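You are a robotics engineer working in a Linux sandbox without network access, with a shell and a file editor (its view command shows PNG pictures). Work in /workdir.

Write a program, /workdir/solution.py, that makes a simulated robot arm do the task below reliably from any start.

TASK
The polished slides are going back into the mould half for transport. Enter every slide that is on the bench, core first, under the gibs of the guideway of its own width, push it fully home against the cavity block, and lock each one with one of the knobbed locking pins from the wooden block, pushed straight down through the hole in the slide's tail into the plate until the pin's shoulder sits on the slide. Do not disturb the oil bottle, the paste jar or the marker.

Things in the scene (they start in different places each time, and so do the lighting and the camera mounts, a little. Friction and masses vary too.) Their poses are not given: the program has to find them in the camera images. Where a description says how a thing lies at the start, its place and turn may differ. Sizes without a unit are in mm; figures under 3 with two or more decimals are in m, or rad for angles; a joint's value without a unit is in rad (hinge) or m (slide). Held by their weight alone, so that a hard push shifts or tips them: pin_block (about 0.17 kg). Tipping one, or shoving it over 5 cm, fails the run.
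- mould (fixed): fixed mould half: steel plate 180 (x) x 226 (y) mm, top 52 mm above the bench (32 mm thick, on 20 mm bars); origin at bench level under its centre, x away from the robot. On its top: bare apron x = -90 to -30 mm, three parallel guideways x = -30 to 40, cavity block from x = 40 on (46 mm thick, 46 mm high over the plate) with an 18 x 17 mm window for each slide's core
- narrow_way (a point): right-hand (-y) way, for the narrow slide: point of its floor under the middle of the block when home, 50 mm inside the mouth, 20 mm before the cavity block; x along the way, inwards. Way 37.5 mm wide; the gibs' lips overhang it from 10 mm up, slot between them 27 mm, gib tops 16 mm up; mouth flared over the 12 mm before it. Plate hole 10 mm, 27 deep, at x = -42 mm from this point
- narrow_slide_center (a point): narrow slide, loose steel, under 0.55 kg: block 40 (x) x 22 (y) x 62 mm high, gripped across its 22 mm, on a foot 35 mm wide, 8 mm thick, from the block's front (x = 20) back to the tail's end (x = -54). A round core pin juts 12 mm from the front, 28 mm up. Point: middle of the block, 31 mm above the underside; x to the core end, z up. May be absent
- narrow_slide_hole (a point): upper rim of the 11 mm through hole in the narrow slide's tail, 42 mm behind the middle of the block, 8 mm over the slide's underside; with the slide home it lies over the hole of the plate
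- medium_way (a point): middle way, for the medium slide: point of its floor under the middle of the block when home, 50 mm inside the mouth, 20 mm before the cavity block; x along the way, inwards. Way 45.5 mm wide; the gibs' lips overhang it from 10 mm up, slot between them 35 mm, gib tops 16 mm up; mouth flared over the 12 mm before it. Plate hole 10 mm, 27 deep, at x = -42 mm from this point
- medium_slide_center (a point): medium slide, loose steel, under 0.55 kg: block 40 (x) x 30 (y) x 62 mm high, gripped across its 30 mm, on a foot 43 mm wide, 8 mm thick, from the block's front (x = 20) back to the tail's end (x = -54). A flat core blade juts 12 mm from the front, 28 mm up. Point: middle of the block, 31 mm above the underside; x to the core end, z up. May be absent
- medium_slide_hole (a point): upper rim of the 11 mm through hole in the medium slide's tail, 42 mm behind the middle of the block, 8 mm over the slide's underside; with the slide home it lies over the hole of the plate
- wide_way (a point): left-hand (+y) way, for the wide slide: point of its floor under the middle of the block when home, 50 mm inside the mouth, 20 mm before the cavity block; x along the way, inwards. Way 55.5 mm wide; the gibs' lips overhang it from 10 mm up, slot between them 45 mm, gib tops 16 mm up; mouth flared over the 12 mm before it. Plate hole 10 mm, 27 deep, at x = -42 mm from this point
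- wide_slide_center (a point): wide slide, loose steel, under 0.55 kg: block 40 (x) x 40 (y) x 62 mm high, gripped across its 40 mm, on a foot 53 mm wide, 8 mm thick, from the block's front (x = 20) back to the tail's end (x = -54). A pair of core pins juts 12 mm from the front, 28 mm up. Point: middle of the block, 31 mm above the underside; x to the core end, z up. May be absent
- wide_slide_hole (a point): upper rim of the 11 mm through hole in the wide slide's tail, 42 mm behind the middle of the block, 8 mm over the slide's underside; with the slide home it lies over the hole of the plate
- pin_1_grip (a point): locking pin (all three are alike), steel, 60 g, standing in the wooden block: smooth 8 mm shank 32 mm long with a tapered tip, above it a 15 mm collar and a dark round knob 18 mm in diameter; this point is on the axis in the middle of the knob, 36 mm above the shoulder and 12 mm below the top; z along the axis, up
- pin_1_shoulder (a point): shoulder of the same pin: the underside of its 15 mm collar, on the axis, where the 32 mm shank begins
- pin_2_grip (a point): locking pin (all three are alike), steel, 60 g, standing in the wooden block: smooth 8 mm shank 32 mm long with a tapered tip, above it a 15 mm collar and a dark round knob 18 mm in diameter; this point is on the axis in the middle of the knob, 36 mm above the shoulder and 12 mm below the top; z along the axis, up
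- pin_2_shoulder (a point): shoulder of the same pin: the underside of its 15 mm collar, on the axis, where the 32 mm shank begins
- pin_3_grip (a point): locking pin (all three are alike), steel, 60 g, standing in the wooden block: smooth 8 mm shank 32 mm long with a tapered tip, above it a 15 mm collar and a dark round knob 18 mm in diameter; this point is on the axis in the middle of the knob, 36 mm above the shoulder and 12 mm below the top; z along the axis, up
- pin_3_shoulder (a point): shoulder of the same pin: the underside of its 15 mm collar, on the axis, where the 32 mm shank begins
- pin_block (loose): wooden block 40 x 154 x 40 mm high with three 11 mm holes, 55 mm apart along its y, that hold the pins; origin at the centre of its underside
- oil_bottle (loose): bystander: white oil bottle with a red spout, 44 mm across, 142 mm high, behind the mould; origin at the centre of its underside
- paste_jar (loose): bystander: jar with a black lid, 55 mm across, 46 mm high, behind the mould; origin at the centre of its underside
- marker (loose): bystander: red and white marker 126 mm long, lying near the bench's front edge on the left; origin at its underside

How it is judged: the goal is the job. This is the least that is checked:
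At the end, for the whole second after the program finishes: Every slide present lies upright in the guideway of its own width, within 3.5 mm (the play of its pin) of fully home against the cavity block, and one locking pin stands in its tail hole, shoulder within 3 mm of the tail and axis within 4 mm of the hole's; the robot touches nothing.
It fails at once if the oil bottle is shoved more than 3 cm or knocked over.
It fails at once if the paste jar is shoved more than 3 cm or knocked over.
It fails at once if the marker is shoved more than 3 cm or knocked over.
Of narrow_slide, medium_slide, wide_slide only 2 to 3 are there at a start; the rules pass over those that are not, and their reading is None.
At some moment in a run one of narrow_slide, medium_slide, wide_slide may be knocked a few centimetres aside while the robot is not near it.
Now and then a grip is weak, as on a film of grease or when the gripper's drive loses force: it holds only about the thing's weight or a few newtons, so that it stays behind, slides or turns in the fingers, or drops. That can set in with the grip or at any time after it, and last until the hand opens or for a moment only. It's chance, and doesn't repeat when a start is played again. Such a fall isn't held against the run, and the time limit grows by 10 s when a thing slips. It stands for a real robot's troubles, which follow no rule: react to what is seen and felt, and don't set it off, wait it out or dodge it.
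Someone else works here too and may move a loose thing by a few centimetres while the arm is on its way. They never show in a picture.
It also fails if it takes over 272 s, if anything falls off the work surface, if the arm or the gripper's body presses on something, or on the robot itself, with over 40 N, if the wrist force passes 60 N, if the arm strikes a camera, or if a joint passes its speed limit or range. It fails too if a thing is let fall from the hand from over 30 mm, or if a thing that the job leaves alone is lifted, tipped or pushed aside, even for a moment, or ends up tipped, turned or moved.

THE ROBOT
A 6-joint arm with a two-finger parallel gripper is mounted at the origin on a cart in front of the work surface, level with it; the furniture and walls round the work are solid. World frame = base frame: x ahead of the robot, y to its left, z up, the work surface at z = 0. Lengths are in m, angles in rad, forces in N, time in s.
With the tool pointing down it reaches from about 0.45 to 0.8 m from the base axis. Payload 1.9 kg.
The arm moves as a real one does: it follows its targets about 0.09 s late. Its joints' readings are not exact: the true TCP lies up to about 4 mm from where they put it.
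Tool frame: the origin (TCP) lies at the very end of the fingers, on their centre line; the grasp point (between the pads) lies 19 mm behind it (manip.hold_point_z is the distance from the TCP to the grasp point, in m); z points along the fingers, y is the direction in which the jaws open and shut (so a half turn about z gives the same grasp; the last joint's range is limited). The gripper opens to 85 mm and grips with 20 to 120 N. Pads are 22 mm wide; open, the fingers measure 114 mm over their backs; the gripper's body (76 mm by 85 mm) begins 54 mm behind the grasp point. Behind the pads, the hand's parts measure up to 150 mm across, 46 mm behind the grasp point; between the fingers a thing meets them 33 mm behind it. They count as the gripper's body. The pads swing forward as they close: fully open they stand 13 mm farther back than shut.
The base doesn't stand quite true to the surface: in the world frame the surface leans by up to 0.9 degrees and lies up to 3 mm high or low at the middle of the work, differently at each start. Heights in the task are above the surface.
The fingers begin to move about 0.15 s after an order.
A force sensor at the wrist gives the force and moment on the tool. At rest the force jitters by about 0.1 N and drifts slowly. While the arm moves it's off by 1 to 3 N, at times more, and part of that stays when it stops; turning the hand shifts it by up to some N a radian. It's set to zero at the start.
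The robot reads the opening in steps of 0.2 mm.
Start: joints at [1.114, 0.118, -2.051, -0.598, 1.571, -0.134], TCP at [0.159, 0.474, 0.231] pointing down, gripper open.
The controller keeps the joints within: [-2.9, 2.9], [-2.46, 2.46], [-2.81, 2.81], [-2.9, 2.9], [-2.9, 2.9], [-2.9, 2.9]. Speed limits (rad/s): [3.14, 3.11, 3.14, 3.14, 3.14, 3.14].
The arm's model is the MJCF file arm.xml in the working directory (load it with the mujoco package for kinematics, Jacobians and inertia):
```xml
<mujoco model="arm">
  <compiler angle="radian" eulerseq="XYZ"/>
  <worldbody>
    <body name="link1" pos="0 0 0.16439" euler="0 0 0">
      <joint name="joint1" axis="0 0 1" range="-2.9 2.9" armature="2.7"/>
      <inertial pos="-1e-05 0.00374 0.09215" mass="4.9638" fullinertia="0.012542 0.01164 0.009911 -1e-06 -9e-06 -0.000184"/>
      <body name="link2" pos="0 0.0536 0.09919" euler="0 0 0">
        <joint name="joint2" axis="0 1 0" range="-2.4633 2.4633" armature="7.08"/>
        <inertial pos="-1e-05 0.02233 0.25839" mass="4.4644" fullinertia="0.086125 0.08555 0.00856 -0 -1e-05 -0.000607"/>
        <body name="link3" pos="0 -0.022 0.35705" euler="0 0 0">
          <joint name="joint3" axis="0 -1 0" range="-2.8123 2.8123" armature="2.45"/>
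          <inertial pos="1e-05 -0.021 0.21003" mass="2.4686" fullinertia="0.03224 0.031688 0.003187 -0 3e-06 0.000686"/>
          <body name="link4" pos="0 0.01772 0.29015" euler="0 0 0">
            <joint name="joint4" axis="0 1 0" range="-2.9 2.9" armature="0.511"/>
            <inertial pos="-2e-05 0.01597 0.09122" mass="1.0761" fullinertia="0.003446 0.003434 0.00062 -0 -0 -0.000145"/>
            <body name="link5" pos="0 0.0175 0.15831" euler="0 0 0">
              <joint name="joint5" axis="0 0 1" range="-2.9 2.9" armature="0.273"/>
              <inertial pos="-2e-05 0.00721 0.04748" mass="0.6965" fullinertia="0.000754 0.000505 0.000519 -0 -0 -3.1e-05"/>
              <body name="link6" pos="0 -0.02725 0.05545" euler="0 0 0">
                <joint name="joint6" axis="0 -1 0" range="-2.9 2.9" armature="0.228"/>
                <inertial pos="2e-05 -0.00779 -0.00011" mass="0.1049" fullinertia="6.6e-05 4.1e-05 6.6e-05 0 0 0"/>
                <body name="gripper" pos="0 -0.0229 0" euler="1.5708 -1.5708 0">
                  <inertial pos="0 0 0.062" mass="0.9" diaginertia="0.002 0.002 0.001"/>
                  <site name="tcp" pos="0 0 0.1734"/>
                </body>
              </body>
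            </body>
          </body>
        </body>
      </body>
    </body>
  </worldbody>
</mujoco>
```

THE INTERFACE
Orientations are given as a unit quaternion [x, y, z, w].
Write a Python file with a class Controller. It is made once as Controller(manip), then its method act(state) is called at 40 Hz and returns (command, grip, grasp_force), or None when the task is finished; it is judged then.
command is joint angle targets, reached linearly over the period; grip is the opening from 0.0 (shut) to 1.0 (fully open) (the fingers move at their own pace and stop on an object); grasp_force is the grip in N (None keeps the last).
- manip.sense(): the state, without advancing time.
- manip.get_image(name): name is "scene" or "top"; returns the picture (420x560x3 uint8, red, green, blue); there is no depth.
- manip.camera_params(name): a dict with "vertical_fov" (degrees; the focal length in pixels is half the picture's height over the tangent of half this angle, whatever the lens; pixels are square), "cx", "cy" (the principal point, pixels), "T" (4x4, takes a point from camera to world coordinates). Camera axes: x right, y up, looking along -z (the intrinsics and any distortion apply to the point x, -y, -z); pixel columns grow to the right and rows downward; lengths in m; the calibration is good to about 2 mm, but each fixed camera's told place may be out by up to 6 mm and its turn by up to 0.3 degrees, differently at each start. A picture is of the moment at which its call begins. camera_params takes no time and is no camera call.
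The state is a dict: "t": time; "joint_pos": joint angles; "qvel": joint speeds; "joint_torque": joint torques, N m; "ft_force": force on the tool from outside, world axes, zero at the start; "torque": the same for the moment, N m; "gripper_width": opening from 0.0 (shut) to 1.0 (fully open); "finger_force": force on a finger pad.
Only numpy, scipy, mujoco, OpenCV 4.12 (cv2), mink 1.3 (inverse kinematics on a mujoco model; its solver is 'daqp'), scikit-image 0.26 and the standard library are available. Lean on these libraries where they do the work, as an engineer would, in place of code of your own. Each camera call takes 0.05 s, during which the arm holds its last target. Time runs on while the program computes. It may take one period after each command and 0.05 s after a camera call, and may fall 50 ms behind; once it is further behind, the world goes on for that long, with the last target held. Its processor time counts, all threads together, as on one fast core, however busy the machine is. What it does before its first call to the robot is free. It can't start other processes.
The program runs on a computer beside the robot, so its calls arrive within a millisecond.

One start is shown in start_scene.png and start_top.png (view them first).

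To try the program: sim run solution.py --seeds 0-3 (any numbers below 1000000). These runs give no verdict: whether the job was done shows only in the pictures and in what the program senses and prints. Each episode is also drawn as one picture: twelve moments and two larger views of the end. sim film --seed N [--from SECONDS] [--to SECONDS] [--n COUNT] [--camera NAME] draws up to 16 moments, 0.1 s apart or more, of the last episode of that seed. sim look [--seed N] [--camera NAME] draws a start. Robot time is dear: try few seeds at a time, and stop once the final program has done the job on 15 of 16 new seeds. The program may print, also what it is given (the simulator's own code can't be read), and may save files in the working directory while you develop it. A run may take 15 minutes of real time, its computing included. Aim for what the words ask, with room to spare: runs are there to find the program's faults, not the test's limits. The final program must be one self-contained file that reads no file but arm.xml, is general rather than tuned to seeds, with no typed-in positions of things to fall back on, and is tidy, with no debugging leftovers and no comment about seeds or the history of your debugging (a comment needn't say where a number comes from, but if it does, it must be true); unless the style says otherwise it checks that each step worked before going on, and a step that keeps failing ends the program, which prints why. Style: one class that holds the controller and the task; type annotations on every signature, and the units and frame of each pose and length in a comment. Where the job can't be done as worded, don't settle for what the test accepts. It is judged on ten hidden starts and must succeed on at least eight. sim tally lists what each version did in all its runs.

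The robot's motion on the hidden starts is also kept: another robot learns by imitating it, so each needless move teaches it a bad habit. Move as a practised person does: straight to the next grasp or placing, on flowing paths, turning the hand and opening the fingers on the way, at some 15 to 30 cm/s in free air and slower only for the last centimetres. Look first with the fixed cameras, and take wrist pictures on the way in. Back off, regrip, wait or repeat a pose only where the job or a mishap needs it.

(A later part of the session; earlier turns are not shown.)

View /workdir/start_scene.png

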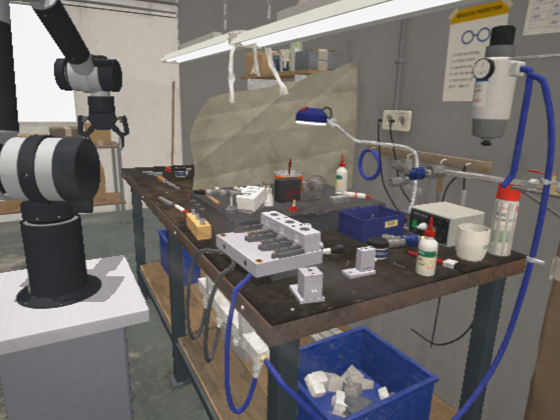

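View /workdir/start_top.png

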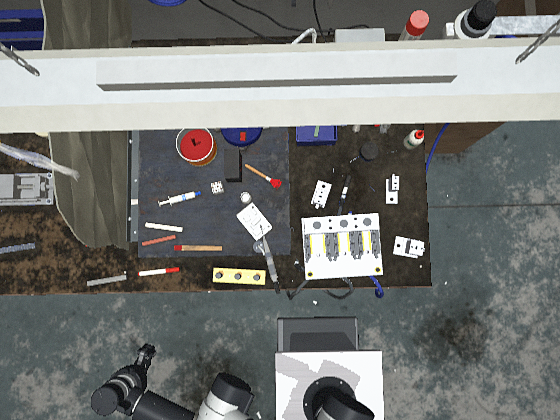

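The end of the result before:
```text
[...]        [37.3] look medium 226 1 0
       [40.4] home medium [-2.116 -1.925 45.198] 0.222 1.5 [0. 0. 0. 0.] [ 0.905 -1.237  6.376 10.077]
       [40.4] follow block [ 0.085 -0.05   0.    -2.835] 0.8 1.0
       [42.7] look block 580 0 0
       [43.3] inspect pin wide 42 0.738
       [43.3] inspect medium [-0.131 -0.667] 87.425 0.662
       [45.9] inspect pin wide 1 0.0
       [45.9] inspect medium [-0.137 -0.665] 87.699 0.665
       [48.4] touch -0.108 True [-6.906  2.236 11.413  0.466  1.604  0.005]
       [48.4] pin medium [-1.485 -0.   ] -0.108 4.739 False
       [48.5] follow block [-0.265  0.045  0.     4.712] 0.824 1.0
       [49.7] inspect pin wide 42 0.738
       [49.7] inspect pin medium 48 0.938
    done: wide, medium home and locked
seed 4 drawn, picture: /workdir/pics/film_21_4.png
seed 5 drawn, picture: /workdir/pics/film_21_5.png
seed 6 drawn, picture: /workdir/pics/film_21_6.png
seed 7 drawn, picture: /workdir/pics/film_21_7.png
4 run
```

```bash
cd /workdir; python dev/show.py 433858 18.7 19.5 1; echo;  python dev/show.py 433858 26.9 27.45 1; echo; python dev/show.py 395833 13.2 18.5 3; echo; python dev/show.py 433858 42.5 43.2 2;  python dev/show.py 433858 12.2 14.2 2
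```

```text
18.70 enter/push_home  530.9  -93.3   98.2 -0.12 |  1.1 -0.1 -0.0 |  -0.3   0.8  -3.4 |  0.02  0.01 -0.01 | w 21.6 ff 24.4
18.73 enter/push_home  531.2  -93.3   98.2 -0.12 |  1.1 -0.1 -0.0 |   0.1   0.8  -3.5 |  0.02  0.01 -0.01 | w 21.6 ff 24.4
18.75 enter/push_home  531.4  -93.4   98.2 -0.12 |  1.1 -0.1 -0.0 |  -0.0   0.8  -3.2 |  0.02  0.01 -0.01 | w 21.6 ff 24.4
18.77 enter/push_home  531.7  -93.4   98.2 -0.12 |  1.1 -0.1 -0.0 |   0.2   0.8  -3.3 |  0.02  0.01 -0.01 | w 21.6 ff 24.4
18.80 enter/push_home  531.9  -93.4   98.2 -0.12 |  1.1 -0.1 -0.0 |   0.1   0.8  -3.4 |  0.03  0.00  0.00 | w 21.6 ff 24.4
18.82 enter/push_home  532.2  -93.5   98.2 -0.12 |  1.1 -0.1 -0.0 |   0.1   1.0  -3.7 |  0.02  0.02 -0.02 | w 21.6 ff 24.4
18.85 enter/push_home  532.5  -93.5   98.2 -0.12 |  1.1 -0.1 -0.0 |   0.1   0.9  -3.6 |  0.02 -0.00 -0.01 | w 21.6 ff 24.4
18.88 enter/push_home  532.7  -93.5   98.2 -0.12 |  1.1 -0.1 -0.0 |   0.2   0.6  -3.1 |  0.02  0.00 -0.00 | w 21.6 ff 24.4
18.90 enter/push_home  533.0  -93.6   98.2 -0.12 |  1.1 -0.1 -0.0 |   0.1   0.4  -3.1 |  0.02 -0.01  0.00 | w 21.6 ff 24.4
18.93 enter/push_home  533.2  -93.6   98.2 -0.12 |  1.1 -0.1 -0.0 |   0.2   0.9  -3.0 |  0.01  0.02 -0.00 | w 21.6 ff 24.4
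18.95 enter/push_home  533.5  -93.6   98.2 -0.12 |  1.1 -0.1 -0.0 |   0.3   0.6  -3.3 |  0.02 -0.01 -0.00 | w 21.6 ff 24.4
18.98 enter/push_home  533.7  -93.6   98.2 -0.12 |  1.1 -0.1 -0.0 |   0.3   0.7  -3.2 |  0.01  0.01 -0.02 | w 21.6 ff 24.4
19.00 enter/push_home  534.0  -93.7   98.2 -0.12 |  1.1 -0.1 -0.0 |   0.2   0.7  -3.1 | -0.00 -0.00  0.00 | w 21.6 ff 24.4
19.02 enter/push_home  534.2  -93.7   98.2 -0.12 |  1.1 -0.1 -0.0 |   0.3   0.8  -3.3 |  0.02  0.01  0.00 | w 21.6 ff 24.4
19.05 enter/push_home  534.5  -93.7   98.2 -0.12 |  1.1 -0.1  0.0 |   0.3   0.6  -3.4 |  0.01 -0.00  0.00 | w 21.6 ff 24.4
19.07 enter/push_home  534.7  -93.8   98.2 -0.12 |  1.1 -0.1 -0.0 |   0.2   0.8  -3.4 |  0.02 -0.00 -0.00 | w 21.6 ff 24.4
19.10 enter/push_home  535.0  -93.8   98.2 -0.12 |  1.1 -0.1  0.0 |   0.4   0.6  -3.6 |  0.02 -0.01 -0.00 | w 21.6 ff 24.4
19.12 enter/push_home  535.2  -93.8   98.2 -0.12 |  1.1 -0.1  0.0 |   0.1   0.8  -3.7 |  0.03  0.00 -0.02 | w 21.6 ff 24.4
19.15 enter/push_home  535.5  -93.9   98.2 -0.12 |  1.0 -0.1 -0.0 |   0.4   0.9  -3.4 |  0.01 -0.00 -0.00 | w 21.6 ff 24.4
19.18 enter/push_home  535.7  -93.9   98.2 -0.12 |  1.1 -0.1 -0.0 |   0.5   1.1  -3.7 |  0.01 -0.01 -0.01 | w 21.6 ff 24.4
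19.20 enter/push_home  536.0  -93.9   98.2 -0.12 |  1.0 -0.1 -0.0 |   0.3   0.7  -3.5 |  0.01  0.01 -0.01 | w 21.6 ff 24.4
19.23 enter/push_home  536.2  -93.9   98.2 -0.12 |  1.0 -0.1 -0.0 |   0.2   0.9  -3.5 |  0.02 -0.00 -0.01 | w 21.6 ff 24.4
19.25 enter/push_home  536.3  -94.0   98.1 -0.12 |  1.1 -0.1  0.1 |  -8.5   1.7  -1.3 |  0.16  1.49  0.05 | w 21.6 ff 24.7
19.27 enter/push_home  536.3  -93.9   97.8 -0.12 |  1.3 -0.2  0.4 |  -3.9   1.3  -2.9 |  0.09  0.71  0.02 | w 21.6 ff 24.6
19.30 enter/push_home  536.3  -93.9   97.6 -0.12 |  1.5 -0.2  0.6 |  -6.6   1.4  -2.1 |  0.15  1.23  0.04 | w 21.6 ff 24.6
19.32 enter/push_home  536.3  -93.9   97.4 -0.12 | -0.4  0.0  0.0 | -11.2   2.0   2.7 |  0.22  1.92  0.05 | w 21.6 ff 25.3
19.35 enter/release  536.4  -93.9   97.4 -0.12 | -0.4  0.1  0.1 | -19.9   4.6  10.6 |  0.57  3.35  0.10 | w 21.6 ff 26.2
19.38 enter/release  536.4  -93.9   97.4 -0.12 | -0.4  0.1  0.1 | -19.8   4.9  10.3 |  0.65  3.31  0.10 | w 21.6 ff 26.2
19.45 enter/release  536.3  -93.9   97.4 -0.12 | -0.4  0.1  0.1 | -17.5   4.4   9.9 |  0.57  2.85  0.10 | w 21.6 ff 26.2
19.48 enter/release  536.3  -93.9   97.4 -0.12 | -0.4  0.1  0.1 | -16.5   4.2  10.0 |  0.52  2.72  0.10 | w 21.6 ff 26.2
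19.50 enter/release  536.3  -93.9   97.4 -0.12 | -0.4  0.1  0.1 | -16.5   4.2  10.0 |  0.53  2.72  0.10 | w 21.6 ff 26.2

26.90 enter/push_home  542.6  -27.0   99.8 -0.12 |  1.1 -0.2 -0.0 |  -0.1   1.3  -3.8 |  0.03 -0.01 -0.01 | w 29.6 ff 22.3
26.93 enter/push_home  542.8  -27.0   99.7 -0.12 |  1.1 -0.1 -0.0 |   0.1   1.1  -3.9 |  0.02 -0.00 -0.00 | w 29.6 ff 22.3
26.95 enter/push_home  543.1  -27.0   99.8 -0.12 |  1.1 -0.1 -0.0 |  -0.1   1.0  -4.1 |  0.02 -0.00 -0.01 | w 29.6 ff 22.3
26.98 enter/push_home  543.3  -27.1   99.7 -0.12 |  1.1 -0.1 -0.0 |   0.0   1.0  -3.9 |  0.02  0.01 -0.01 | w 29.6 ff 22.3
27.00 enter/push_home  543.6  -27.1   99.7 -0.12 |  1.1 -0.1 -0.0 |   0.2   1.0  -4.0 |  0.02 -0.01 -0.00 | w 29.6 ff 22.3
27.02 enter/push_home  543.8  -27.1   99.7 -0.12 |  1.1 -0.1 -0.0 |  -0.1   1.0  -4.0 |  0.02  0.01 -0.01 | w 29.6 ff 22.3
27.05 enter/push_home  544.1  -27.2   99.7 -0.12 |  1.1 -0.1 -0.0 |  -0.1   1.1  -3.7 |  0.02  0.01 -0.02 | w 29.6 ff 22.3
27.07 enter/push_home  544.3  -27.2   99.7 -0.12 |  1.1 -0.1  0.0 |  -0.0   1.2  -3.7 |  0.02  0.00 -0.02 | w 29.6 ff 22.3
27.10 enter/push_home  544.6  -27.2   99.7 -0.12 |  1.1 -0.2  0.0 |   0.2   1.1  -3.6 |  0.02  0.00 -0.00 | w 29.6 ff 22.3
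27.12 enter/push_home  544.8  -27.3   99.7 -0.12 |  1.1 -0.2  0.0 |   0.2   1.2  -4.0 |  0.04 -0.01 -0.01 | w 29.6 ff 22.3
27.15 enter/push_home  545.1  -27.3   99.7 -0.12 |  1.1 -0.1  0.0 |   0.3   1.3  -3.8 |  0.02 -0.01 -0.01 | w 29.6 ff 22.3
27.18 enter/push_home  545.4  -27.3   99.7 -0.12 |  1.0 -0.1 -0.0 |   0.3   1.3  -3.7 |  0.01 -0.01 -0.00 | w 29.6 ff 22.3
27.20 enter/push_home  545.6  -27.4   99.7 -0.12 |  1.0 -0.1 -0.0 |   0.5   1.1  -3.8 |  0.02 -0.02 -0.01 | w 29.6 ff 22.3
27.23 enter/push_home  545.9  -27.4   99.7 -0.12 |  1.0 -0.1 -0.0 |   0.3   1.0  -3.5 |  0.01 -0.00 -0.00 | w 29.6 ff 22.3
27.25 enter/push_home  546.1  -27.4   99.7 -0.12 |  1.0 -0.1  0.0 |   0.4   0.9  -3.6 |  0.01 -0.01 -0.01 | w 29.6 ff 22.3
27.27 enter/push_home  546.2  -27.4   99.6 -0.12 |  1.0 -0.1  0.1 |  -8.1   1.5  -1.4 |  0.14  1.40  0.08 | w 29.6 ff 22.6
27.30 enter/push_home  546.2  -27.4   99.4 -0.12 |  1.3 -0.2  0.4 |  -3.4   1.4  -3.0 |  0.08  0.64  0.04 | w 29.6 ff 22.5
27.32 enter/push_home  546.2  -27.4   99.2 -0.12 |  1.5 -0.2  0.5 |  -5.9   1.7  -2.2 |  0.14  1.11  0.06 | w 29.6 ff 22.5
27.35 enter/push_home  546.3  -27.4   99.1 -0.12 | -0.4  0.0  0.0 | -16.2   2.6   7.4 |  0.19  2.84  0.09 | w 29.6 ff 23.6
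27.38 enter/release  546.3  -27.3   99.0 -0.12 | -0.4  0.0  0.0 | -22.4   2.7  12.7 |  0.12  3.89  0.09 | w 29.6 ff 24.3
27.40 enter/release  546.3  -27.3   99.0 -0.12 | -0.4  0.0  0.0 | -22.2   2.1  12.9 | -0.01  3.84  0.08 | w 29.6 ff 24.3

13.21 enter/approach/run  549.5 -257.5   56.5 -1.85 | -1.7 -3.0 -8.8 |   0.3  -1.0  -1.3 | -0.07 -0.05 -0.06 | w 66.1 ff 0.0
13.28 enter/approach/run  549.5 -257.6   49.8 -1.85 | -1.7 -2.9 -4.0 |   0.6  -0.7  -1.1 | -0.07 -0.05 -0.05 | w 66.1 ff 0.0
13.36 enter/grasp  549.3 -258.4   47.0 -1.85 | -1.5 -2.1 -1.1 |   0.7  -0.8  -0.6 | -0.07 -0.04 -0.05 | w 66.1 ff 0.0
13.43 enter/grasp  549.0 -259.1   46.6 -1.85 | -1.3 -1.4 -0.8 |   0.3  -1.2  -0.0 | -0.09  0.00 -0.05 | w 66.1 ff 0.0
13.51 enter/grasp  548.8 -259.7   46.6 -1.85 | -1.0 -0.8 -0.8 |   0.4  -1.2  -0.3 | -0.07 -0.01 -0.04 | w 60.3 ff 0.0
13.58 enter/grasp  548.5 -260.1   46.6 -1.85 | -0.7 -0.4 -0.8 |   0.4  -0.9  -0.2 | -0.06 -0.01 -0.04 | w 49.3 ff 0.0
13.66 enter/grasp  548.5 -260.5   46.9 -1.85 | -0.7  0.0 -1.1 |   3.0  -2.1  -1.7 | -0.12 -0.24 -0.06 | w 39.5 ff 23.3
13.73 er/set_on_apron/lift/run  548.5 -260.6   46.9 -1.85 | -0.7  0.1 -0.3 |   1.0  -0.3   1.9 |  0.14  0.00 -0.06 | w 39.5 ff 24.3
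13.81 er/set_on_apron/lift/run  548.5 -260.6   46.9 -1.85 | -0.7  0.1  3.5 |   1.2  -0.2   1.8 |  0.15 -0.01 -0.07 | w 39.5 ff 24.3
13.88 er/set_on_apron/lift/run  547.8 -260.4   47.0 -1.85 | -0.0 -0.1 12.6 |   1.0  -1.4  -5.3 | -0.10 -0.11 -0.05 | w 39.5 ff 23.4
13.96 enter/set_on_apron/run  545.8 -259.4   50.6 -1.86 |  2.0 -1.1 23.2 |   0.2  -0.4  -7.2 | -0.00  0.01 -0.04 | w 39.5 ff 23.3
14.03 enter/set_on_apron/run  545.5 -259.3   62.3 -1.86 |  2.3 -1.2 30.9 |   0.1  -0.9  -4.2 | -0.13 -0.08  0.01 | w 39.5 ff 23.6
14.11 enter/set_on_apron/run  544.7 -258.8   78.7 -1.86 |  3.1 -1.7 36.2 |  -0.5  -0.7  -6.4 | -0.08 -0.03 -0.05 | w 39.3 ff 36.7
14.18 enter/set_on_apron/run  544.1 -258.4   99.3 -1.86 |  3.7 -2.1 34.3 |  -0.1   0.7  -4.4 | -0.04 -0.03 -0.05 | w 39.3 ff 36.7
14.26 enter/set_on_apron/run  545.0 -259.0  121.3 -1.86 |  2.8 -0.4 27.5 |   1.1  -0.9  -4.9 | -0.07 -0.05 -0.05 | w 39.3 ff 36.7
14.33 enter/set_on_apron/run  545.7 -259.4  139.7 -1.86 |  2.5  6.3 21.0 |   1.1  -1.2  -3.5 | -0.09 -0.07 -0.04 | w 39.3 ff 36.7
14.41 enter/set_on_apron/run  545.2 -257.8  153.3 -1.84 |  3.4 17.0 16.7 |   1.1  -2.9  -3.8 | -0.27 -0.02 -0.06 | w 39.3 ff 36.7
14.48 enter/set_on_apron/run  545.8 -250.2  164.3 -1.80 |  2.9 26.3 11.6 |   0.7  -2.7  -5.0 | -0.23 -0.02 -0.04 | w 39.3 ff 36.7
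14.56 enter/set_on_apron/run  547.3 -236.4  173.2 -1.73 |  1.0 30.3  5.6 |   1.3  -2.4  -2.6 | -0.17 -0.08 -0.03 | w 39.3 ff 36.7
14.63 enter/set_on_apron/run  547.3 -218.8  177.7 -1.64 | -0.0 30.4  2.3 |   1.6  -1.8  -3.3 | -0.12 -0.08 -0.06 | w 39.3 ff 36.7
14.71 enter/set_on_apron/run  545.7 -200.1  178.2 -1.56 |  0.0 29.3  1.8 |   1.1  -0.1  -4.2 | -0.05 -0.03 -0.05 | w 39.3 ff 36.7
14.78 enter/set_on_apron/run  543.8 -181.8  177.6 -1.47 | -0.2 28.6  2.4 |   1.4  -1.5  -5.9 | -0.05 -0.04 -0.05 | w 39.3 ff 36.7
14.86 enter/set_on_apron/run  541.9 -164.1  177.3 -1.38 | -1.1 28.3  2.7 |   1.5  -1.6  -5.1 | -0.03 -0.08 -0.05 | w 39.3 ff 36.7
14.93 enter/set_on_apron/run  539.6 -146.6  177.2 -1.30 | -2.0 28.0  2.8 |   0.7  -1.0  -5.1 | -0.04 -0.03 -0.03 | w 39.3 ff 36.7
15.01 enter/set_on_apron/run  536.6 -129.4  177.2 -1.21 | -2.9 27.8  2.8 |   1.6   0.3  -4.4 | -0.04 -0.07 -0.04 | w 39.3 ff 36.7
15.08 enter/set_on_apron/run  533.2 -112.3  177.2 -1.12 | -3.8 27.5  2.8 |   1.4   0.9  -5.7 | -0.03 -0.07 -0.03 | w 39.3 ff 36.7
15.16 enter/set_on_apron/run  529.1  -95.4  177.3 -1.03 | -4.7 27.2  2.7 |   0.7  -0.2  -5.0 | -0.01 -0.06 -0.04 | w 39.3 ff 36.7
15.23 enter/set_on_apron/run  524.5  -78.7  177.3 -0.94 | -5.6 26.8  2.7 |  -0.3  -0.9  -4.8 | -0.02 -0.07 -0.03 | w 39.3 ff 36.7
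15.31 enter/set_on_apron/run  519.4  -62.3  177.3 -0.85 | -6.5 26.4  2.7 |   1.0  -1.1  -5.9 | -0.01 -0.08 -0.03 | w 39.3 ff 36.7
15.38 enter/set_on_apron/run  513.7  -46.1  177.4 -0.76 | -7.4 26.0  2.6 |   1.6  -0.4  -6.1 | -0.05 -0.09 -0.04 | w 39.3 ff 36.7
15.46 enter/set_on_apron/run  507.4  -30.3  177.4 -0.66 | -8.3 25.6  2.6 |   0.8  -0.2  -4.9 | -0.00 -0.06 -0.03 | w 39.3 ff 36.7
15.53 enter/set_on_apron/run  500.6  -14.7  177.4 -0.57 | -9.1 25.1  2.5 |   0.1   0.6  -5.7 | -0.04 -0.08 -0.04 | w 39.3 ff 36.7
15.61 enter/set_on_apron/run  493.3    0.5  177.5 -0.48 | -9.9 24.5  1.6 |   0.1  -0.1  -5.8 | -0.02 -0.07 -0.03 | w 39.3 ff 36.7
15.68 enter/set_on_apron/run  485.7   15.4  177.3 -0.38 | -10.8 23.8 -1.3 |   0.9  -1.2  -5.5 | -0.01 -0.04 -0.02 | w 39.3 ff 36.7
15.76 enter/set_on_apron/run  477.8   29.7  175.8 -0.29 | -10.7 21.4 -6.0 |   0.7   0.3  -5.2 |  0.01 -0.08 -0.04 | w 39.3 ff 36.7
15.83 enter/set_on_apron/run  469.9   42.9  171.7 -0.20 | -8.6 16.6 -11.5 |   1.2  -0.7  -5.8 |  0.07  0.03 -0.02 | w 39.3 ff 36.8
15.91 enter/set_on_apron/run  463.6   53.0  165.8 -0.13 | -5.2 10.5 -18.4 |  -0.7   0.2  -3.7 |  0.10  0.06  0.00 | w 39.3 ff 36.8
15.98 enter/set_on_apron/run  459.8   59.2  155.6 -0.09 | -1.8  4.9 -23.1 |  -0.6   0.4  -3.7 |  0.13  0.04 -0.02 | w 39.3 ff 36.8
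16.06 enter/set_on_apron/run  458.2   61.4  141.4 -0.08 | -0.2  2.7 -20.8 |   0.4  -0.5  -4.4 |  0.04 -0.02 -0.02 | w 39.3 ff 36.8
16.13 enter/set_on_apron/run  457.3   61.5  126.4 -0.07 |  0.7  2.6 -14.2 |   0.6  -0.6  -5.6 | -0.01 -0.01  0.01 | w 39.3 ff 36.8
16.21 enter/set_on_apron/run  456.6   61.5  114.9 -0.07 |  1.4  2.6 -7.4 |   0.7  -0.5  -6.3 | -0.00 -0.02 -0.03 | w 39.3 ff 36.8
16.28 enter/set_on_apron/lower  456.4   61.5  108.0 -0.07 |  1.6  2.6 -2.4 |   0.6  -0.3  -5.4 |  0.01  0.02 -0.02 | w 39.3 ff 36.8
16.36 enter/push_home  458.6   61.5  107.6 -0.07 |  0.9  2.5  0.4 |  -0.5  -1.1   9.2 |  0.17 -0.04  0.02 | w 39.3 ff 38.6
16.43 enter/push_home  458.7   61.5  107.6 -0.07 |  3.1  2.4  0.5 |   0.1  -0.9   5.8 |  0.15 -0.15 -0.02 | w 39.3 ff 38.1
16.51 enter/push_home  459.7   61.4  107.8 -0.07 |  4.3  2.2  0.5 |   0.2  -0.6   0.5 |  0.06 -0.01 -0.01 | w 39.3 ff 37.4
16.58 enter/push_home  461.5   61.4  108.1 -0.07 |  4.7  2.1  0.1 |   0.6   0.3  -5.5 |  0.02  0.01 -0.03 | w 39.3 ff 36.8
16.66 enter/push_home  464.3   61.6  108.6 -0.07 |  4.2  1.8 -0.4 |   0.2  -0.3  -4.6 |  0.00 -0.01 -0.01 | w 39.3 ff 36.8
16.73 enter/push_home  467.1   62.0  108.7 -0.07 |  3.7  1.3 -0.5 |   0.8  -0.4  -4.8 | -0.02 -0.05 -0.00 | w 39.3 ff 36.8
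16.81 enter/push_home  469.5   62.3  108.5 -0.07 |  3.5  0.8 -0.2 |  -0.3  -0.7  -4.3 | -0.01  0.00  0.02 | w 39.3 ff 36.8
16.88 enter/push_home  471.8   62.6  108.3 -0.07 |  3.5  0.4 -0.1 |   0.7  -0.4  -5.1 | -0.02 -0.02 -0.01 | w 39.3 ff 36.8
16.96 enter/push_home  474.1   62.7  108.2 -0.07 |  3.9  0.1  0.0 |   0.6  -0.2  -4.9 | -0.02 -0.03 -0.01 | w 39.3 ff 36.8
17.03 enter/push_home  476.7   62.7  108.2 -0.06 |  4.8 -0.1  0.0 |   0.5  -0.4  -4.8 | -0.05 -0.01  0.00 | w 39.3 ff 36.8
17.11 enter/push_home  479.8   62.7  108.2 -0.06 |  5.9 -0.4  0.1 |   0.5  -0.3  -4.7 |  0.00 -0.01 -0.00 | w 39.3 ff 36.8
17.18 enter/push_home  483.7   62.7  108.2 -0.06 |  7.1 -0.7  0.1 |   1.0  -0.1  -5.0 |  0.01 -0.01 -0.03 | w 39.3 ff 36.8
17.26 enter/push_home  488.6   62.6  108.2 -0.06 |  7.5 -1.0  0.0 |   0.8  -0.5  -4.4 | -0.06 -0.01 -0.03 | w 39.3 ff 36.8
17.33 enter/push_home  493.9   62.5  108.2 -0.06 |  7.2 -1.3  0.0 |  -0.2  -4.9  -4.2 | -1.08  0.20 -0.04 | w 39.3 ff 36.8
17.41 enter/push_home  499.0   62.2  108.1 -0.06 |  5.4 -1.6  0.1 |  -0.7  -6.9  -3.5 | -1.54  0.28 -0.01 | w 39.3 ff 36.9
17.48 enter/push_home  503.1   62.0  108.2 -0.06 |  4.2 -2.1  0.1 |  -0.9  -7.7  -4.2 | -1.60  0.30  0.02 | w 39.3 ff 36.8
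17.56 enter/push_home  506.2   61.7  108.1 -0.06 |  5.2 -2.4  0.1 |  -0.5  -4.7  -3.8 | -0.90  0.17  0.02 | w 39.3 ff 36.9
17.63 enter/push_home  509.5   61.4  108.1 -0.06 |  7.2 -2.5  0.1 |  -0.4  -1.6  -4.3 | -0.25  0.08 -0.01 | w 39.3 ff 36.9
17.71 enter/push_home  514.2   61.1  108.2 -0.06 |  7.7 -2.5  0.1 |   0.3  -0.8  -5.5 | -0.09  0.01 -0.01 | w 39.3 ff 36.8
17.78 enter/push_home  519.7   60.4  108.3 -0.06 |  7.4 -2.2 -0.1 |   1.0   0.1  -5.7 | -0.02 -0.05 -0.03 | w 39.3 ff 36.8
17.86 enter/push_home  525.1   59.7  108.3 -0.06 |  7.1 -1.7 -0.1 |   0.6  -1.1  -5.6 | -0.03 -0.04 -0.02 | w 39.3 ff 36.8
17.93 enter/push_home  530.3   58.9  108.2 -0.06 |  5.7 -1.2  0.0 |   0.8  -0.8  -5.1 | -0.00 -0.05 -0.01 | w 39.3 ff 36.8
18.01 enter/push_home  534.8   58.2  108.2 -0.06 |  3.8 -0.7 -0.0 |   1.3  -0.5  -4.9 | -0.05 -0.09 -0.01 | w 39.3 ff 36.8
18.08 enter/push_home  537.9   57.8  108.2 -0.06 |  2.4 -0.4  0.0 |   1.3  -0.7  -4.9 | -0.06 -0.06  0.00 | w 39.3 ff 36.8
18.16 enter/push_home  539.8   57.5  108.2 -0.06 |  1.6 -0.2  0.0 |   0.4  -0.6  -4.2 | -0.02 -0.03  0.00 | w 39.3 ff 36.8
18.23 enter/push_home  541.0   57.4  108.2 -0.06 |  1.2 -0.1  0.0 |   0.3  -0.5  -4.4 | -0.02 -0.03  0.00 | w 39.3 ff 36.8
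18.31 enter/push_home  541.9   57.3  108.2 -0.06 |  1.1 -0.1 -0.0 |   0.5  -0.0  -4.6 |  0.00 -0.04 -0.02 | w 39.3 ff 36.8
18.38 enter/release  542.2   57.3  108.0 -0.06 | -0.4  0.0  0.1 | -14.8  -0.9   8.2 |  0.07  2.64  0.16 | w 39.3 ff 38.4

42.50 lock/seat_pin/lower  506.8  -22.5  105.2 -0.12 |  0.3 -0.0 -0.9 |   0.3   0.5  -0.6 | -0.11 -0.03  0.01 | w 17.3 ff 14.4
42.55 lock/seat_pin/lower  506.8  -22.5  104.4 -0.12 |  0.3 -0.0 -0.9 |   0.6   0.5  -0.6 | -0.07 -0.02 -0.00 | w 17.3 ff 14.4
42.60 lock/seat_pin/lower  507.0  -22.5  104.0 -0.12 |  0.1 -0.0 -1.3 |   0.2   0.2  -0.4 | -0.04 -0.00  0.01 | w 17.3 ff 14.4
42.65 lock/seat_pin/lower  507.2  -22.5  103.6 -0.12 | -0.0  0.0 -1.6 |   0.6   0.2  -0.3 | -0.02  0.00 -0.01 | w 17.3 ff 14.4
42.70 lock/seat_pin/lower  507.3  -22.6  103.1 -0.12 | -0.2  0.0 -1.8 |   0.8   0.7   1.9 | -0.01 -0.03 -0.01 | w 17.3 ff 14.6
42.75 lock/seat_pin/lower  507.5  -22.6  102.6 -0.12 | -0.4  0.1 -2.1 |   1.0   0.6   1.5 |  0.01 -0.05  0.00 | w 17.3 ff 14.5
42.80 lock/seat_pin/lower  507.6  -22.6  101.9 -0.12 | -0.4  0.1 -2.2 |   0.8   0.6   1.5 |  0.02 -0.04 -0.01 | w 17.3 ff 14.4
42.85 lock/seat_pin/lower  507.5  -22.6  101.1 -0.12 | -0.4  0.1 -2.1 |   1.0   0.9   1.9 |  0.01 -0.03 -0.01 | w 17.3 ff 14.4
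42.90 lock/seat_pin/lower  507.4  -22.6  100.2 -0.12 | -0.3  0.0 -1.9 |   0.6   0.9   1.7 |  0.00 -0.03 -0.00 | w 17.3 ff 14.4
42.95 lock/seat_pin/lower  507.3  -22.6   99.4 -0.12 | -0.2  0.0 -1.8 |   0.4   0.5   1.6 | -0.01 -0.02 -0.00 | w 17.3 ff 14.4
43.00 lock/seat_pin/lower  507.3  -22.6   98.5 -0.12 | -0.1  0.0 -1.8 |   0.7   0.7   1.2 | -0.01 -0.02 -0.00 | w 17.5 ff 14.4
43.05 lock/seat_pin/lower  507.2  -22.5   97.7 -0.12 | -0.1  0.0 -1.7 |   0.7   0.9   1.3 | -0.02 -0.02  0.00 | w 17.5 ff 14.4
43.10 lock/seat_pin/lower  507.2  -22.5   96.9 -0.12 | -0.1 -0.0 -1.7 |   0.7   1.0   1.5 | -0.00 -0.03 -0.01 | w 17.5 ff 14.4
43.15 lock/release  507.7  -22.6   96.8 -0.12 | -0.5  0.1  0.2 |  -2.0   1.0  11.0 |  0.09  0.44 -0.01 | w 17.1 ff 23.6
12.20 enter/grasp  528.4 -226.2   46.7  0.74 | -0.4  1.0 -0.9 |   0.3   0.8  -0.0 |  0.02 -0.02 -0.01 | w 48.0 ff 0.0
12.25 enter/grasp  528.4 -226.2   46.8  0.74 | -0.4  1.0 -1.0 |   0.4   0.9  -0.2 |  0.02 -0.01  0.01 | w 45.6 ff 0.0
12.30 enter/grasp  528.3 -226.2   46.8  0.74 | -0.3  0.9 -0.9 |   0.3   0.6  -0.1 |  0.01 -0.01  0.00 | w 38.5 ff 0.0
12.35 enter/grasp  528.3 -226.2   46.8  0.74 | -0.3  0.9 -1.0 |   1.8  -1.6   1.7 | -0.19 -0.09 -0.00 | w 31.1 ff 0.1
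12.40 enter/grasp  528.4 -226.2   46.9  0.74 | -0.4  1.0 -1.1 |   0.9  -0.5   1.6 | -0.13 -0.08  0.00 | w 23.6 ff 0.4
12.45 enter/grasp  528.4 -226.2   47.0  0.74 | -0.4  1.0 -1.2 |   0.2   0.4   1.8 |  0.04 -0.03 -0.02 | w 21.6 ff 24.3
12.50 er/set_on_apron/lift/run  528.4 -226.2   47.0  0.74 | -0.4  1.0 -0.4 |   1.5   0.2   2.8 | -0.05 -0.18 -0.00 | w 21.6 ff 24.5
12.55 er/set_on_apron/lift/run  528.4 -226.2   47.0  0.74 | -0.4  1.0  1.5 |   1.6   0.1   2.6 | -0.05 -0.18 -0.01 | w 21.6 ff 24.5
12.60 er/set_on_apron/lift/run  528.4 -226.2   47.0  0.74 | -0.4  1.0  5.9 |   1.7   0.2   2.0 | -0.06 -0.19  0.01 | w 21.6 ff 24.4
12.65 er/set_on_apron/lift/run  527.8 -225.9   47.3  0.74 |  0.2  0.6 12.3 |   1.2   0.4  -2.6 | -0.03 -0.09 -0.01 | w 21.6 ff 23.8
12.70 /set_on_apron/lift/brake  526.6 -225.2   49.3  0.74 |  1.3  0.0 18.6 |   0.2   0.5  -2.4 | -0.09 -0.07  0.01 | w 21.8 ff 10.4
12.75 /set_on_apron/lift/brake  526.2 -225.0   54.9  0.74 |  1.7 -0.3 19.8 |  -0.6   0.3  -1.8 | -0.10 -0.08  0.00 | w 21.8 ff 7.9
12.80 /set_on_apron/lift/brake  526.4 -225.1   62.9  0.74 |  1.6 -0.1 15.9 |  -0.2   0.6  -1.2 |  0.08  0.06  0.00 | w 21.8 ff 5.9
12.85 /set_on_apron/lift/brake  526.8 -225.3   71.1  0.74 |  1.2  0.0  8.6 |  -0.6   0.9   0.1 |  0.08  0.07 -0.01 | w 21.8 ff 4.5
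12.90 /set_on_apron/lift/lower  527.1 -225.5   77.0  0.74 |  0.9  0.2  0.4 |  -0.2   0.5   1.5 |  0.09  0.09  0.01 | w 21.8 ff 4.3
12.95 /set_on_apron/lift/lower  527.4 -225.6   79.6  0.74 |  0.6  0.4 -4.4 |  -0.3   0.5   1.4 |  0.08  0.08 -0.00 | w 21.6 ff 6.9
13.00 /set_on_apron/lift/lower  527.2 -225.5   78.8  0.74 |  0.8  0.3 -5.9 |   1.6  -0.4   2.3 | -0.18 -0.20  0.00 | w 21.6 ff 7.8
13.05 /set_on_apron/lift/lower  526.9 -225.3   76.5  0.74 |  1.1  0.1 -5.8 |   0.4   0.1   1.6 | -0.10 -0.10 -0.00 | w 21.6 ff 8.6
13.10 /set_on_apron/lift/lower  526.9 -225.4   73.8  0.74 |  1.1  0.1 -5.4 |   0.2   0.7   1.1 |  0.01 -0.02 -0.00 | w 21.6 ff 9.6
13.15 /set_on_apron/lift/lower  526.9 -225.3   70.9  0.74 |  1.1  0.1 -4.7 |   0.6  -0.0   0.9 | -0.08 -0.08  0.01 | w 21.6 ff 10.6
13.20 /set_on_apron/lift/lower  526.9 -225.3   68.2  0.74 |  1.1  0.1 -4.2 |   0.6   0.9   1.3 | -0.04 -0.05  0.02 | w 21.6 ff 11.6
13.25 /set_on_apron/lift/lower  526.9 -225.3   65.7  0.74 |  1.1  0.1 -4.0 |   0.3   0.5   0.9 | -0.06 -0.05  0.00 | w 21.8 ff 8.9
13.30 /set_on_apron/lift/lower  527.0 -225.2   63.4  0.74 |  0.9 -0.0 -3.9 |   0.3   0.7   1.2 | -0.06 -0.06 -0.00 | w 21.8 ff 8.1
13.35 /set_on_apron/lift/lower  527.2 -225.1   61.2  0.74 |  0.8 -0.1 -4.0 |  -0.7   1.0   1.3 | -0.01 -0.02 -0.02 | w 21.8 ff 7.9
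13.40 /set_on_apron/lift/lower  527.3 -225.0   59.0  0.74 |  0.7 -0.3 -4.0 |  -0.4   0.8   0.8 |  0.01 -0.00 -0.00 | w 21.8 ff 7.9
13.45 /set_on_apron/lift/lower  527.3 -224.9   56.8  0.74 |  0.6 -0.3 -4.1 |   0.3   0.7   1.0 |  0.00 -0.01 -0.02 | w 21.8 ff 7.9
13.50 /set_on_apron/lift/lower  527.4 -224.8   54.6  0.74 |  0.6 -0.4 -4.1 |  -0.6   0.6   0.8 |  0.02  0.02 -0.01 | w 21.8 ff 7.9
13.55 /set_on_apron/lift/lower  527.5 -224.8   52.4  0.74 |  0.5 -0.4 -3.4 |  -0.2   0.9   0.8 |  0.09  0.09 -0.01 | w 21.8 ff 7.9
13.60 /set_on_apron/lift/lower  527.6 -224.8   50.2  0.74 |  0.4 -0.4 -2.0 |  -0.4   1.1   0.8 |  0.10  0.07 -0.00 | w 21.8 ff 7.9
13.65 /set_on_apron/lift/lower  527.6 -224.8   48.5  0.74 |  0.4 -0.4 -1.0 |   0.0   0.8   0.5 | -0.04 -0.04  0.00 | w 21.8 ff 7.9
13.70 /set_on_apron/lift/lower  527.6 -224.8   47.4  0.74 |  0.4 -0.4 -0.7 |  -0.6   1.5   0.6 |  0.12  0.10 -0.01 | w 21.8 ff 7.9
13.75 /set_on_apron/lift/lower  527.7 -224.9   46.9  0.74 |  0.3 -0.4 -0.9 |  -0.4   0.9   0.6 |  0.10  0.09 -0.01 | w 21.8 ff 7.9
13.80 pron/lift/regrip/release  527.8 -225.0   46.5  0.74 |  0.1 -0.3 -0.9 |  -0.3   1.0   0.7 |  0.11  0.09  0.01 | w 21.8 ff 7.9
13.85 pron/lift/regrip/release  528.0 -225.0   46.0  0.74 | -0.0 -0.2 -0.5 |  -0.1   1.0   0.8 |  0.13  0.09 -0.01 | w 21.8 ff 7.9
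13.90 pron/lift/regrip/release  528.0 -225.1   45.6  0.74 |  0.0 -0.2 -0.0 |   0.1   0.9   0.7 |  0.05  0.03 -0.00 | w 21.8 ff 7.9
13.95 pron/lift/regrip/release  528.0 -225.1   45.5  0.74 | -0.0 -0.2  0.1 |  -0.2   1.1   0.8 |  0.09  0.09 -0.01 | w 21.8 ff 7.9
14.00 pron/lift/regrip/release  528.0 -225.1   45.5  0.74 | -0.0 -0.2  0.1 |   0.5   0.6   0.2 |  0.00 -0.02  0.00 | w 27.7 ff 0.0
14.05 ron/lift/regrip/move/run  528.0 -225.1   45.5  0.74 | -0.0 -0.1  0.3 |   0.5   0.6   0.2 |  0.01 -0.01  0.00 | w 35.0 ff 0.0
14.10 _apron/lift/regrip/grasp  528.0 -225.2   45.5  0.74 |  0.0 -0.1  0.3 |   0.4   0.5   0.1 |  0.00 -0.02 -0.00 | w 38.0 ff 0.0
14.15 _apron/lift/regrip/grasp  527.9 -225.2   45.5  0.74 |  0.0 -0.1  0.3 |   0.4   0.4   0.2 |  0.01 -0.01  0.00 | w 38.0 ff 0.0
14.20 _apron/lift/regrip/grasp  528.0 -225.2   45.5  0.74 |  0.0 -0.1  0.3 |   0.4   0.3   0.2 |  0.01 -0.02  0.00 | w 38.0 ff 0.0
```

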